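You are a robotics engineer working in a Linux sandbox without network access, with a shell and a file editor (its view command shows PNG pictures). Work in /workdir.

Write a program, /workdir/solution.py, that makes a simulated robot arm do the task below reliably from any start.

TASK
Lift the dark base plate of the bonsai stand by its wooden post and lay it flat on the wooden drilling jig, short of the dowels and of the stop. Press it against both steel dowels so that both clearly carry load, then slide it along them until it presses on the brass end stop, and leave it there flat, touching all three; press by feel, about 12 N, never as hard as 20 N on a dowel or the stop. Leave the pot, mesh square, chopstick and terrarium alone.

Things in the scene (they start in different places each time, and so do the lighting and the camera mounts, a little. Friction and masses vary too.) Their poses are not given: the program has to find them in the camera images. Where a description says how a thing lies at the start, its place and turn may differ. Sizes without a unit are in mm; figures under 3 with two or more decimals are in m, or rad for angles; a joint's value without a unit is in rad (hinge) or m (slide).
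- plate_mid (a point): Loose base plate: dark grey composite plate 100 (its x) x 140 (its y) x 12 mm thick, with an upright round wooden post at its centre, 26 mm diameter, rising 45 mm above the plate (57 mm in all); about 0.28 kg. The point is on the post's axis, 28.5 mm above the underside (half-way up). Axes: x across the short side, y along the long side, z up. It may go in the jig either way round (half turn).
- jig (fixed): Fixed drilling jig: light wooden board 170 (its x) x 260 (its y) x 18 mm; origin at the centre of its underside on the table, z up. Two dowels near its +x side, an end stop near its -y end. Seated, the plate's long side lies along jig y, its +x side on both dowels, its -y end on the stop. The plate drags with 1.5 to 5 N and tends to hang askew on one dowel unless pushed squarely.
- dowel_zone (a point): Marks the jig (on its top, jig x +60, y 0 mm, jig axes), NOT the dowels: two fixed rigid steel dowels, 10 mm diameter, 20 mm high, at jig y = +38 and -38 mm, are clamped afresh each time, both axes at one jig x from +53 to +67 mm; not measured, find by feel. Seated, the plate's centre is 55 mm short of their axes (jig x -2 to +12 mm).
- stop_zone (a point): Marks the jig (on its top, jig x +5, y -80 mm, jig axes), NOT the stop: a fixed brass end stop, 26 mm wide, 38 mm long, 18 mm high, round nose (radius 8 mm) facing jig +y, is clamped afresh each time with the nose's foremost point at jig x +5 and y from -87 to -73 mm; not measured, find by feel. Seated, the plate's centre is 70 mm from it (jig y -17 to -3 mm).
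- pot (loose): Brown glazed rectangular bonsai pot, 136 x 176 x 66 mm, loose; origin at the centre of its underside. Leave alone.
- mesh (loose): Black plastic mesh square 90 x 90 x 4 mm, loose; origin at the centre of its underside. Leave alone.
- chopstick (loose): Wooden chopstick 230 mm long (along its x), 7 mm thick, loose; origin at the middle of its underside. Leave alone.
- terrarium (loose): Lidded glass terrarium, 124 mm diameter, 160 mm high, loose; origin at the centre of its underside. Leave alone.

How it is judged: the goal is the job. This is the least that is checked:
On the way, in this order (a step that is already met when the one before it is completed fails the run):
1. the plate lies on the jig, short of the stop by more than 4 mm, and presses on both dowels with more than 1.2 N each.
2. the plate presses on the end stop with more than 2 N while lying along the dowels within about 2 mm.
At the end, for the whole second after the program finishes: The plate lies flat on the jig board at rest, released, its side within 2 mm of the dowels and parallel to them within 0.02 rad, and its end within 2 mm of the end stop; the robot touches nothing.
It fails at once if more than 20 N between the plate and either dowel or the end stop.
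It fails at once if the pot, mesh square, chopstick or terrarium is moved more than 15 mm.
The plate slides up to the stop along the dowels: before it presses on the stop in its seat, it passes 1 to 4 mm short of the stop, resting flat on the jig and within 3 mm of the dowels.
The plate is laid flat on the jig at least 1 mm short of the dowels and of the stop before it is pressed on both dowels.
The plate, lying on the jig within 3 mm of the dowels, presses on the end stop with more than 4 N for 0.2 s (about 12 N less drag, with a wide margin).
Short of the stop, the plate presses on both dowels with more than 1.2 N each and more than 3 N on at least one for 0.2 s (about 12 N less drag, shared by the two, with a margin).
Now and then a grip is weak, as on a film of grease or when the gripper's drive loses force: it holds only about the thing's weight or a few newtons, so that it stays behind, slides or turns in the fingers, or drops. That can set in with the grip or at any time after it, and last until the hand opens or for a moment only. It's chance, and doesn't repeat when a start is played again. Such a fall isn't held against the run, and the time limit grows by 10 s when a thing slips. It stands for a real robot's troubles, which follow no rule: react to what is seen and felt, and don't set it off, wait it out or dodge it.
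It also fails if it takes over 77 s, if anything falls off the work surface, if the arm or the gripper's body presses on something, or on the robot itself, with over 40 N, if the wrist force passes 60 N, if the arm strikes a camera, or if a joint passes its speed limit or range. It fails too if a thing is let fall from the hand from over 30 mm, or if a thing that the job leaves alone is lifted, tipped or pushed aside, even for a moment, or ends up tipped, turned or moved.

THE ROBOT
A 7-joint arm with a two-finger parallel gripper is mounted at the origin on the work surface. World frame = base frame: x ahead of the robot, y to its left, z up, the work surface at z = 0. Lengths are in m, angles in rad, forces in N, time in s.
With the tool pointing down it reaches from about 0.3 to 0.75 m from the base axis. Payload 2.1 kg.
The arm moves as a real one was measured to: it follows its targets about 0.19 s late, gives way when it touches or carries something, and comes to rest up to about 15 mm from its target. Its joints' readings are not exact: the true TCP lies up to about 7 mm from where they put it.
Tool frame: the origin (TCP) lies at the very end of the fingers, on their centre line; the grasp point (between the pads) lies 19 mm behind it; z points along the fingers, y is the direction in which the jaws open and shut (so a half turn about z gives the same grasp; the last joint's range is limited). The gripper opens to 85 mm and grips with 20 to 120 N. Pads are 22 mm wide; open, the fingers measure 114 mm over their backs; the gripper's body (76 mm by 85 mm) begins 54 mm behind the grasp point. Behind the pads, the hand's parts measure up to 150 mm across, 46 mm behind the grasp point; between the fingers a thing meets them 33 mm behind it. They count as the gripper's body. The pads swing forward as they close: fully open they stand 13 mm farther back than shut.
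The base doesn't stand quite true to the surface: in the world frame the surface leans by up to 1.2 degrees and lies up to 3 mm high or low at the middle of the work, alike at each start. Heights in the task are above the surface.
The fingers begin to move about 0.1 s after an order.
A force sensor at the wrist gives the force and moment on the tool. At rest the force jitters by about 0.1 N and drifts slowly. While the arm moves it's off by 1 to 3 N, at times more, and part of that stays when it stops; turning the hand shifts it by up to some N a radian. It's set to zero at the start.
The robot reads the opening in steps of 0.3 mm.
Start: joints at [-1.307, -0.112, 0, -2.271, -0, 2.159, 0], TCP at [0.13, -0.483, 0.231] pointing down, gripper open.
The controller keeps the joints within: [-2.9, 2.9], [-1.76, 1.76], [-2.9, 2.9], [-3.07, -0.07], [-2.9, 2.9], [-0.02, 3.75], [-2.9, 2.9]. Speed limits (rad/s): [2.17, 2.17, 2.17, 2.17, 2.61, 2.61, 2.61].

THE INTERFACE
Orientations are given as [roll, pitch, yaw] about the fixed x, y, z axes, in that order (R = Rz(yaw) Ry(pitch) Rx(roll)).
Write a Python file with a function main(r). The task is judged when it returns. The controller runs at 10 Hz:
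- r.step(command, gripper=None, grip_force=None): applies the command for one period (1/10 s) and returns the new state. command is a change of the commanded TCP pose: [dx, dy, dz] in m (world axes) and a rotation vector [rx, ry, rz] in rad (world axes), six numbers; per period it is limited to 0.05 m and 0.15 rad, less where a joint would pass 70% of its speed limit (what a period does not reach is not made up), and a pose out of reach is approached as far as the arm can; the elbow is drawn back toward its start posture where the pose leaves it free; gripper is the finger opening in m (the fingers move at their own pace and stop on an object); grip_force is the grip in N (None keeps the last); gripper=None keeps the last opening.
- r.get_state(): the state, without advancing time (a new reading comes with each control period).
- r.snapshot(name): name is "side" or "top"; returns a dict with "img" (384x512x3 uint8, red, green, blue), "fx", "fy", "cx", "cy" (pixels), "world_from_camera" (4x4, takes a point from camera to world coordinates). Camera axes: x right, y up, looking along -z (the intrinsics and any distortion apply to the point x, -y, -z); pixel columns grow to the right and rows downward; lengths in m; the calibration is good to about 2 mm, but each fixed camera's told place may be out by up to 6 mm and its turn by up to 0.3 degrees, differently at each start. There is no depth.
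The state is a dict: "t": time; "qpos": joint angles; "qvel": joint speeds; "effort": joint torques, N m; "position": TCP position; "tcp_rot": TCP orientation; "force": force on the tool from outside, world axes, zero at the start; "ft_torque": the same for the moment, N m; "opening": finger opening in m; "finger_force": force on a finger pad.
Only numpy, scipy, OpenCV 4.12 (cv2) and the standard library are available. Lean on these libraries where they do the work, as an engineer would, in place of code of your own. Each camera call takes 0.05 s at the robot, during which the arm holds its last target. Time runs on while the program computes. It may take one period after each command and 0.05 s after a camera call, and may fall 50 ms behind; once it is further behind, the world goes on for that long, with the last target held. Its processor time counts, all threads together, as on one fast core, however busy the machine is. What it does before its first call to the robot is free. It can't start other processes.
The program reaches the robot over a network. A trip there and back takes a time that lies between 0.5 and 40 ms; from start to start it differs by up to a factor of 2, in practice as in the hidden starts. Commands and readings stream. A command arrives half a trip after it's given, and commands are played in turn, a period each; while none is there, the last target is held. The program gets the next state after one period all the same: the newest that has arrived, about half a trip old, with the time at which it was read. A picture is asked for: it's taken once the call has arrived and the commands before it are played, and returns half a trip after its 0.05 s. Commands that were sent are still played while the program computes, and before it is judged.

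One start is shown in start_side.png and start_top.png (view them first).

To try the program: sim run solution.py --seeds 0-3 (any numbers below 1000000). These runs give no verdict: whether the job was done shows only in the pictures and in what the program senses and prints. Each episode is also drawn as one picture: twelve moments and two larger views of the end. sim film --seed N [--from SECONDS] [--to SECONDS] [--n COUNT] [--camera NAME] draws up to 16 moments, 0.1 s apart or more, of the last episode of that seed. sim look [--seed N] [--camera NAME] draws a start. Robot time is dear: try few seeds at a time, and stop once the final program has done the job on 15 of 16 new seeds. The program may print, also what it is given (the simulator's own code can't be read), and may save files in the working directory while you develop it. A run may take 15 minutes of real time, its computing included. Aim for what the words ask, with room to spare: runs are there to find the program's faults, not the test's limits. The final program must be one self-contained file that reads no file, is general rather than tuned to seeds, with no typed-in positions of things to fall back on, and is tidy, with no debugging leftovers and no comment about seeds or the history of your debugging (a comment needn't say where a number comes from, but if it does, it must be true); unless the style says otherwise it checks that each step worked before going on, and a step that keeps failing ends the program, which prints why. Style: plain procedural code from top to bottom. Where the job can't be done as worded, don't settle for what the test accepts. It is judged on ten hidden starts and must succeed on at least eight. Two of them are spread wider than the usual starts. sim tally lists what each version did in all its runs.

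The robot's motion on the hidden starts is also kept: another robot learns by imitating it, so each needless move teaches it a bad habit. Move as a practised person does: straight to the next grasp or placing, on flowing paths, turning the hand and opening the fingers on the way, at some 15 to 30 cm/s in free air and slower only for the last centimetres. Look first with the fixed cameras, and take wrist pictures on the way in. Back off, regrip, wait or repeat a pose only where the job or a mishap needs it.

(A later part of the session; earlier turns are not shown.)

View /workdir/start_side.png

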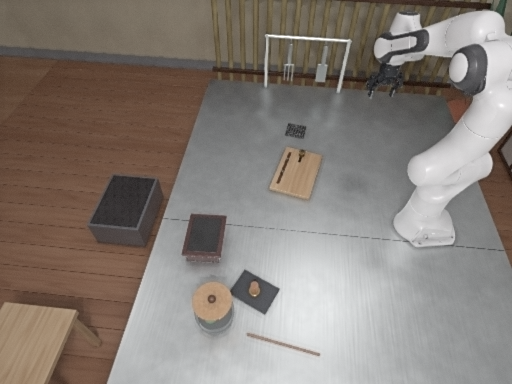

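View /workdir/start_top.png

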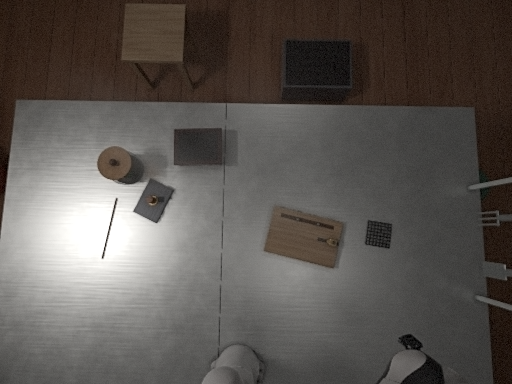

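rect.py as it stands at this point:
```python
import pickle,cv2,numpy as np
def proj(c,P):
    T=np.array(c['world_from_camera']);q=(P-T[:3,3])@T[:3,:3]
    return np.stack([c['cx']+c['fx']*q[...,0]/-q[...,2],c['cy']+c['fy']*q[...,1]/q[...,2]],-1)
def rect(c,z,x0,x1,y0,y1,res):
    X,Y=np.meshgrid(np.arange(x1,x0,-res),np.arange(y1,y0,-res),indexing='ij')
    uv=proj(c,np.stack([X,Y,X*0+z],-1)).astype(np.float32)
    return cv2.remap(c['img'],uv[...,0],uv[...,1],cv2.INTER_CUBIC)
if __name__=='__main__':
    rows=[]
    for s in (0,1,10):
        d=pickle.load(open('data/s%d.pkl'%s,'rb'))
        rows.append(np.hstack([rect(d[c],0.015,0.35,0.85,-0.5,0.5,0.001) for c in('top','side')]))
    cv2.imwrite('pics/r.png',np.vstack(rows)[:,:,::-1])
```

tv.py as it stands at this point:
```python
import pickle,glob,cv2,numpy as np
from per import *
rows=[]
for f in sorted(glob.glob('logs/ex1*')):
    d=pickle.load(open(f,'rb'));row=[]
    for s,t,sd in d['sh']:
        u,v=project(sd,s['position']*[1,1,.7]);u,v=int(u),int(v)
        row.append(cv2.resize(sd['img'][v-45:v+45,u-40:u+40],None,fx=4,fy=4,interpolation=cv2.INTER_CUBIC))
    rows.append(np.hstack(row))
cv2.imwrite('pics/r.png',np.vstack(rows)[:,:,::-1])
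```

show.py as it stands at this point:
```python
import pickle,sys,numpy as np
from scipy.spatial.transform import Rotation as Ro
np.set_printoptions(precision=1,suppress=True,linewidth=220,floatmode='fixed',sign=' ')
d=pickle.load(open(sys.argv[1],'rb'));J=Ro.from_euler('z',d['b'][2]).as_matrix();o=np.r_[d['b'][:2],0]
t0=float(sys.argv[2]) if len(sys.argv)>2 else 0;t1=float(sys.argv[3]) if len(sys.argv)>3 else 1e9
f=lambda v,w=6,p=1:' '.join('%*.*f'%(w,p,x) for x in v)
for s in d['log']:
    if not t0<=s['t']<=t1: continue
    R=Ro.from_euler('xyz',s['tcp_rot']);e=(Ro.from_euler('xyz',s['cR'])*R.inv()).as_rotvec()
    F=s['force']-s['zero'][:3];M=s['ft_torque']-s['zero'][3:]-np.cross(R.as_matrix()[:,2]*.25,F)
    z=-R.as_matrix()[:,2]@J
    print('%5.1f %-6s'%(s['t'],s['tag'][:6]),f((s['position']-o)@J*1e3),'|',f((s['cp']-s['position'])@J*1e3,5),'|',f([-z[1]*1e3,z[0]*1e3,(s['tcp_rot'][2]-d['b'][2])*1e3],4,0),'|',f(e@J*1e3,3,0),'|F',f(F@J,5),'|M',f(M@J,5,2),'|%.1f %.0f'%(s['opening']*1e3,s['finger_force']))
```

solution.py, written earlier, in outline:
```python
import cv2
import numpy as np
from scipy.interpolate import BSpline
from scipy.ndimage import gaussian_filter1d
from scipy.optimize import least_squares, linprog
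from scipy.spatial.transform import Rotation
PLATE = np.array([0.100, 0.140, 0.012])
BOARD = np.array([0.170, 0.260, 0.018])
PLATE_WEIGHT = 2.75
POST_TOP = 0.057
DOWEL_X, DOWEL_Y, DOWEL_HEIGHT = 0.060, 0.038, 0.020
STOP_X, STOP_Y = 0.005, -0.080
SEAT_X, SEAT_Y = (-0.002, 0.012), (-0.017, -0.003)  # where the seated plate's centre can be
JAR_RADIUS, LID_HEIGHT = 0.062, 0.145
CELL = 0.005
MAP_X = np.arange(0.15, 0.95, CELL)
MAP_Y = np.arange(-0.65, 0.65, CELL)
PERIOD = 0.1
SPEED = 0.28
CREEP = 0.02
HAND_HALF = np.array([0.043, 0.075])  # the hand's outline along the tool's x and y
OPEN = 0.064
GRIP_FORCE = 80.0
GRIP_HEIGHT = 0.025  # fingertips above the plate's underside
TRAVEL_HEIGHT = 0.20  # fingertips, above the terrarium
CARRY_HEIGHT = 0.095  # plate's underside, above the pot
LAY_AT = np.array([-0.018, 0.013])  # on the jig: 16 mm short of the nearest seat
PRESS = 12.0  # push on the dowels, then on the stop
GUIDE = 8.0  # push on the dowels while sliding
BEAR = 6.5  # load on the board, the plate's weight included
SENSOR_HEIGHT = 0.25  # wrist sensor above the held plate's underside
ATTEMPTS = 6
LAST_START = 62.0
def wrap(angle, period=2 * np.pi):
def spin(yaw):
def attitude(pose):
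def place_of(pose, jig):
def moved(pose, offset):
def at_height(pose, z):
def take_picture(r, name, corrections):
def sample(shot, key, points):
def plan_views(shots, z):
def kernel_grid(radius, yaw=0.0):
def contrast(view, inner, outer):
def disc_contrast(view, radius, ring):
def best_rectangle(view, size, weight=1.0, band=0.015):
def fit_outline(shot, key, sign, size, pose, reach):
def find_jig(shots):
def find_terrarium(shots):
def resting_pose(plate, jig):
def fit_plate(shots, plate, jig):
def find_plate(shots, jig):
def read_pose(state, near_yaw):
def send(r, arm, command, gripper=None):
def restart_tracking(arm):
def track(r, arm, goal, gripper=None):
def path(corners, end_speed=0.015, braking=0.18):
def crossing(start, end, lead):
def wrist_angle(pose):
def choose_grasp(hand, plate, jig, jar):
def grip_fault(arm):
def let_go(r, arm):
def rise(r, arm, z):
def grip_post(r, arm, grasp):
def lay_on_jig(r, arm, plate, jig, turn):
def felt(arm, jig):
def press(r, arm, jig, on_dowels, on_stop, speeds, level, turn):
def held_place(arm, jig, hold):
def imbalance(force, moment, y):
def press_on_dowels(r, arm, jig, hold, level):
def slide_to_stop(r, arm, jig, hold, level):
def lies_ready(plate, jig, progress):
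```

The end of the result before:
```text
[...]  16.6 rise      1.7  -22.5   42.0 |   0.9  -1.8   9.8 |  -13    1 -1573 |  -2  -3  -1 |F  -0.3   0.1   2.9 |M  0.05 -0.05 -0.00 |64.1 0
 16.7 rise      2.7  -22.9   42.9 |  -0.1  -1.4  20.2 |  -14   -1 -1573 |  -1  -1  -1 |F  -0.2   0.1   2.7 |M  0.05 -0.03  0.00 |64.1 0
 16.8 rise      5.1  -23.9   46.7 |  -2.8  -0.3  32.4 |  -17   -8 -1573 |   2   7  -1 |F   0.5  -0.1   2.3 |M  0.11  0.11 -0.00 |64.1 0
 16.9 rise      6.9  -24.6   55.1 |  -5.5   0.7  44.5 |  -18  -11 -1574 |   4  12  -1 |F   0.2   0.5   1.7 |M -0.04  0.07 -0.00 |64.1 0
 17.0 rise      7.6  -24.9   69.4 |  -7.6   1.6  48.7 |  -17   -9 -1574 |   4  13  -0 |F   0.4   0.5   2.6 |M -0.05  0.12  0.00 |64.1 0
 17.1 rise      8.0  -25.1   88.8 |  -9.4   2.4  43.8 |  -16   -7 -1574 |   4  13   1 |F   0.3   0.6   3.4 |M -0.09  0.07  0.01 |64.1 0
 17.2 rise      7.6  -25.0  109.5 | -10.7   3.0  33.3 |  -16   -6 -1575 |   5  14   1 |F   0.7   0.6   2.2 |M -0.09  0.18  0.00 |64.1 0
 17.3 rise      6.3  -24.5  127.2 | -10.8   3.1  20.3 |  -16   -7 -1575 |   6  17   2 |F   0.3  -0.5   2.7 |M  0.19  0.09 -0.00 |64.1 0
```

```bash
cd /workdir; cat > tv.py <<'E'
import pickle,sys,cv2,numpy as np
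from solution import *
import rect
np.set_printoptions(precision=1,suppress=True,linewidth=200)
class R:
    def snapshot(s,n): return cur
rows=[]
for sd in sys.argv[1:]:
    d=pickle.load(open('logs/s%s.pkl'%sd,'rb'));sh=[]
    for n,st,cur in d['sh'][:2]: sh.append(take_picture(R(),n,{}))
    jig,c=find_jig(sh);row=[]
    for n,st,cur in d['sh'][2:]:
        s=take_picture(R(),n,c);p=np.r_[st['position'][:2],.018,0,0,jig[5]];p0=p.copy()
        for reach in(.016,.008):p,share=fit_outline(s,'light',1,PLATE,p,reach)
        print(sd,n,'%.1f'%st['t'],place_of(p,jig)*1e3,'share %.2f'%share,'off',(place_of(p,jig)-place_of(p0,jig))*1e3)
        cam=dict(cur,world_from_camera=s['pose'])
        u,v=np.int32(rect.proj(cam,p0[:3]));im=cv2.resize(cur['img'][v-32:v+32,u-32:u+32],None,fx=5,fy=5,interpolation=cv2.INTER_CUBIC)
        cs=np.array([moved(p,np.array(a)*PLATE)[:3] for a in([.5,.5,0],[.5,-.5,1],[-.5,-.5,1],[-.5,.5,0])])
        cv2.polylines(im,[np.int32((rect.proj(cam,cs)-[u-32,v-32]+.5)*5)],True,(0,255,0));row.append(im)
    rows+=row
while len(rows)%6:rows.append(rows[0]*0)
cv2.imwrite('pics/r.png',np.vstack([np.hstack(rows[i:i+6]) for i in range(0,len(rows),6)])[:,:,::-1])
E
python3 tv.py 3 4;  python3 show.py logs/s4.pkl 8.5 17 | awk 'NR%2'
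```

View /workdir/pics/r.png

```text
3 side 8.9 [-17.8  16.3   5.8] share 0.72 off [-3.2  2.9  5.8]
3 side 15.6 [  0.3 -20.4  13. ] share 0.63 off [-1.5  2.7 13. ]
3 side 17.3 [ -0.1 -16.   22.2] share 0.81 off [-5.2  8.  22.2]
4 side 9.3 [-19.4  15.1   9.5] share 0.61 off [-6.6  2.1  9.5]
4 side 15.8 [ 14.5 -12.5  37.2] share 0.34 off [ 1.4  2.2 37.2]
4 side 17.5 [ 14.7 -10.3   5.7] share 0.45 off [-0.6  3.2  5.7]
  8.5 lay_on  -18.1   16.6   53.9 |  10.4  -1.0  -1.2 |    1   19 -1571 |  20 -34  10 |F  -2.0   0.6  -1.4 |M -0.06 -0.58 -0.00 |24.2 79
  8.7 lay_on  -14.9   14.9   48.0 |   6.8  -1.0   1.8 |    3    7 -1567 |  17 -30   5 |F  -1.3   0.9  -1.0 |M -0.15 -0.38 -0.00 |24.2 79
  8.9 lay_on  -12.9   13.0   46.5 |   2.9   0.3  -0.4 |    5   -1 -1568 |  13 -24   5 |F  -1.2   1.0  -0.6 |M -0.19 -0.35 -0.01 |24.2 79
  9.1 lay_on  -13.0   12.8   43.5 |   0.4   0.6  -2.4 |    7   -5 -1570 |   9 -19   5 |F  -1.3   1.0   0.5 |M -0.11 -0.33 -0.01 |24.2 79
  9.4 press_  -12.8   13.2   42.5 |   1.4   0.2  -4.7 |    7   -9 -1570 |   2 -10   3 |F  -1.3   0.2   7.1 |M -0.38  0.15 -0.08 |24.2 79
  9.6 press_  -12.8   13.2   42.5 |   6.4   0.2  -4.2 |    7   -9 -1569 |  -9  -1  -1 |F  -1.9  -0.2   6.6 |M -0.38  0.05 -0.09 |24.2 79
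  9.8 press_  -11.4   13.2   42.5 |  10.1   0.2  -5.2 |    2   -9 -1566 | -18  10  -9 |F  -0.6  -0.4   4.2 |M -0.14  0.20 -0.04 |24.2 79
 10.0 press_   -6.2   13.5   42.6 |   9.9  -0.1  -6.6 |   -6  -10 -1567 | -19  25 -13 |F  -1.6  -0.3   6.0 |M  0.13  0.05 -0.00 |24.2 79
 10.2 press_    0.3   14.1   42.8 |   8.3  -0.7  -7.6 |  -11   -4 -1572 | -15  31 -12 |F  -1.5   0.1   6.0 |M  0.21 -0.23  0.03 |24.2 79
 10.4 press_    6.5   14.6   43.3 |   7.2  -1.2  -8.5 |  -12    5 -1575 |  -9  26 -11 |F  -1.4  -0.1   6.1 |M  0.23 -0.23  0.03 |24.2 79
 10.6 press_   12.5   14.9   43.4 |   6.1  -1.5  -8.8 |  -12    7 -1576 |  -1  19 -11 |F  -1.6  -0.3   6.5 |M  0.31 -0.29  0.02 |24.2 79
 10.8 press_   13.1   14.8   43.8 |  10.6  -1.4  -8.4 |   -9   14 -1577 |   8  -0 -10 |F  -5.5  -0.0   8.3 |M  0.18 -0.20  0.10 |24.2 80
 11.0 press_   13.2   14.9   43.9 |  15.4  -1.5  -6.5 |   -3   15 -1579 |  12 -19  -2 |F  -8.5   0.9  10.0 |M -0.10 -0.15  0.18 |24.2 80
 11.2 press_   13.4   15.0   43.9 |  17.9  -1.6  -2.7 |    3   14 -1580 |  11 -37  16 |F -11.5   0.9  11.6 |M -0.23 -0.03  0.17 |24.2 80
 11.4 press_   13.4   14.8   44.0 |  18.7  -1.4   1.1 |    7   14 -1572 |   6 -54  23 |F  -9.2   0.7   8.3 |M -0.45 -0.06  0.05 |24.2 80
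 11.6 press_   13.5   14.7   44.2 |  21.6  -1.3   2.3 |   10   13 -1566 |  -2 -70  23 |F -10.7   0.7   7.7 |M -0.52  0.05 -0.12 |24.2 79
 11.8 press_   13.6   14.7   44.2 |  22.1  -1.3   3.6 |   10   11 -1564 |  -7 -85  23 |F -12.6   0.8   8.0 |M -0.49  0.21 -0.18 |24.2 80
 12.0 press_   13.5   14.7   43.7 |  21.6  -1.3   5.6 |    7   -0 -1562 | -10 -86  21 |F -12.2   0.8   7.3 |M -0.38  0.31 -0.23 |24.2 79
 12.2 slide_   13.3   14.7   43.1 |  17.9  -6.3   6.6 |    5  -13 -1561 | -10 -74  17 |F  -9.9   1.7   5.9 |M -0.35  0.53 -0.24 |24.2 79
 12.4 slide_   13.2   14.4   43.3 |  17.0 -11.0   5.7 |    4  -19 -1562 | -11 -60  11 |F  -7.9   2.8   5.6 |M -0.24  0.73 -0.18 |24.2 79
 12.6 slide_   13.1   11.8   43.4 |  17.7 -12.4   4.6 |    4  -19 -1566 | -11 -48  10 |F  -5.8   2.7   5.0 |M -0.30  0.59 -0.04 |24.2 79
 12.8 slide_   13.0    7.0   43.7 |  20.4 -10.6   2.2 |    3  -20 -1569 | -10 -35  13 |F  -4.4   1.4   2.3 |M -0.08  0.47  0.06 |24.2 79
 13.0 slide_   13.2    3.9   43.3 |  22.5 -10.5  -0.6 |    2  -19 -1568 |  -8 -23  15 |F  -7.8   2.5   5.3 |M -0.19  0.65  0.02 |24.2 79
 13.2 slide_   13.2    2.8   43.1 |  21.6 -12.4   0.1 |    2   -8 -1567 |  -7 -24  14 |F  -9.8   3.4   6.3 |M -0.23  0.18 -0.01 |24.2 79
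 13.4 slide_   13.3    0.6   43.5 |  20.0 -13.2  -0.7 |    3   -2 -1567 |  -6 -29  11 |F  -9.4   3.6   5.9 |M -0.31  0.14  0.02 |24.2 79
 13.6 slide_   13.2   -3.4   43.4 |  19.1 -12.2  -1.3 |    3   -2 -1568 |  -6 -32  11 |F  -7.9   3.0   5.4 |M -0.26  0.08  0.07 |24.2 79
 13.8 slide_   13.2   -7.3   43.3 |  19.5 -11.3  -2.3 |    3   -3 -1569 |  -6 -35  10 |F  -7.4   2.4   5.5 |M -0.16  0.12  0.08 |24.2 79
 14.0 slide_   13.2  -10.1   43.2 |  20.2 -11.5  -3.1 |    4   -3 -1569 |  -6 -37   9 |F  -7.7   3.1   6.2 |M -0.30  0.12  0.10 |24.2 79
 14.2 slide_   13.1  -12.6   43.2 |  20.6 -12.0  -3.2 |    4   -3 -1569 |  -7 -38   7 |F  -7.7   3.1   6.5 |M -0.29  0.15  0.12 |24.2 79
 14.4 slide_   13.2  -13.8   43.2 |  20.5 -14.8  -3.1 |    5   -4 -1570 |  -9 -40   7 |F  -8.9   4.5   7.0 |M -0.31  0.09  0.13 |24.2 80
 14.6 slide_   13.2  -13.9   43.2 |  19.5 -18.7  -2.3 |    7   -4 -1570 | -12 -41   5 |F  -9.0   6.0   7.6 |M -0.31  0.13  0.12 |24.2 80
 14.8 slide_   13.2  -14.0   43.2 |  18.3 -23.6  -0.9 |    8   -4 -1570 | -17 -42   5 |F  -9.9   8.1   9.0 |M -0.36  0.14  0.09 |24.2 80
 15.0 slide_   13.2  -14.2   43.3 |  16.2 -26.8   1.8 |    9   -5 -1570 | -22 -43   5 |F -10.7   9.8   9.4 |M -0.33  0.20  0.07 |24.2 80
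 15.2 slide_   13.3  -14.3   43.5 |  13.3 -28.7   4.2 |   10   -5 -1570 | -28 -43   4 |F -10.9  10.4   8.1 |M -0.21  0.31  0.09 |24.2 80
 15.4 slide_   13.2  -14.5   43.7 |  10.5 -30.0   5.4 |   10   -5 -1570 | -34 -43   5 |F  -9.1  10.6   6.9 |M -0.10  0.35  0.10 |24.2 79
 15.6 slide_   13.2  -14.6   43.8 |  10.0 -31.3   5.3 |   10   -5 -1570 | -39 -43   5 |F  -7.8  10.7   5.7 |M -0.06  0.26  0.11 |24.2 79
 15.9 let_go   13.1  -14.6   43.8 |   8.1 -25.5   3.9 |    9   -5 -1569 | -33 -35   3 |F  -7.7  11.1   6.3 |M  0.01  0.22  0.05 |24.2 79
 16.1 let_go   13.0  -14.2   43.7 |   3.1 -10.0   1.6 |    9   -5 -1569 | -12 -13   0 |F  -6.5   6.0   6.5 |M -0.06  0.11  0.05 |24.2 79
 16.3 let_go   12.9  -13.8   43.5 |   0.8  -2.5   0.6 |   10   -4 -1568 |  -2  -3  -1 |F  -3.4   1.4   4.5 |M -0.22  0.03  0.04 |24.2 79
 16.5 let_go   12.8  -13.9   43.4 |   0.9  -2.4   0.7 |   10   -4 -1568 |  -2  -3  -1 |F  -0.1  -0.1   3.6 |M  0.01  0.00 -0.00 |36.3 0
 16.7 rise     12.8  -14.2   43.4 |   0.9  -2.1   3.2 |   10   -4 -1569 |  -2  -3  -1 |F  -0.1  -0.0   3.4 |M -0.02  0.03 -0.01 |63.8 0
 16.9 rise     13.6  -14.3   44.5 |   0.1  -1.9  20.0 |    9   -6 -1569 |  -2  -1  -1 |F  -0.1   0.3   2.9 |M -0.09  0.07 -0.00 |64.1 0
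```

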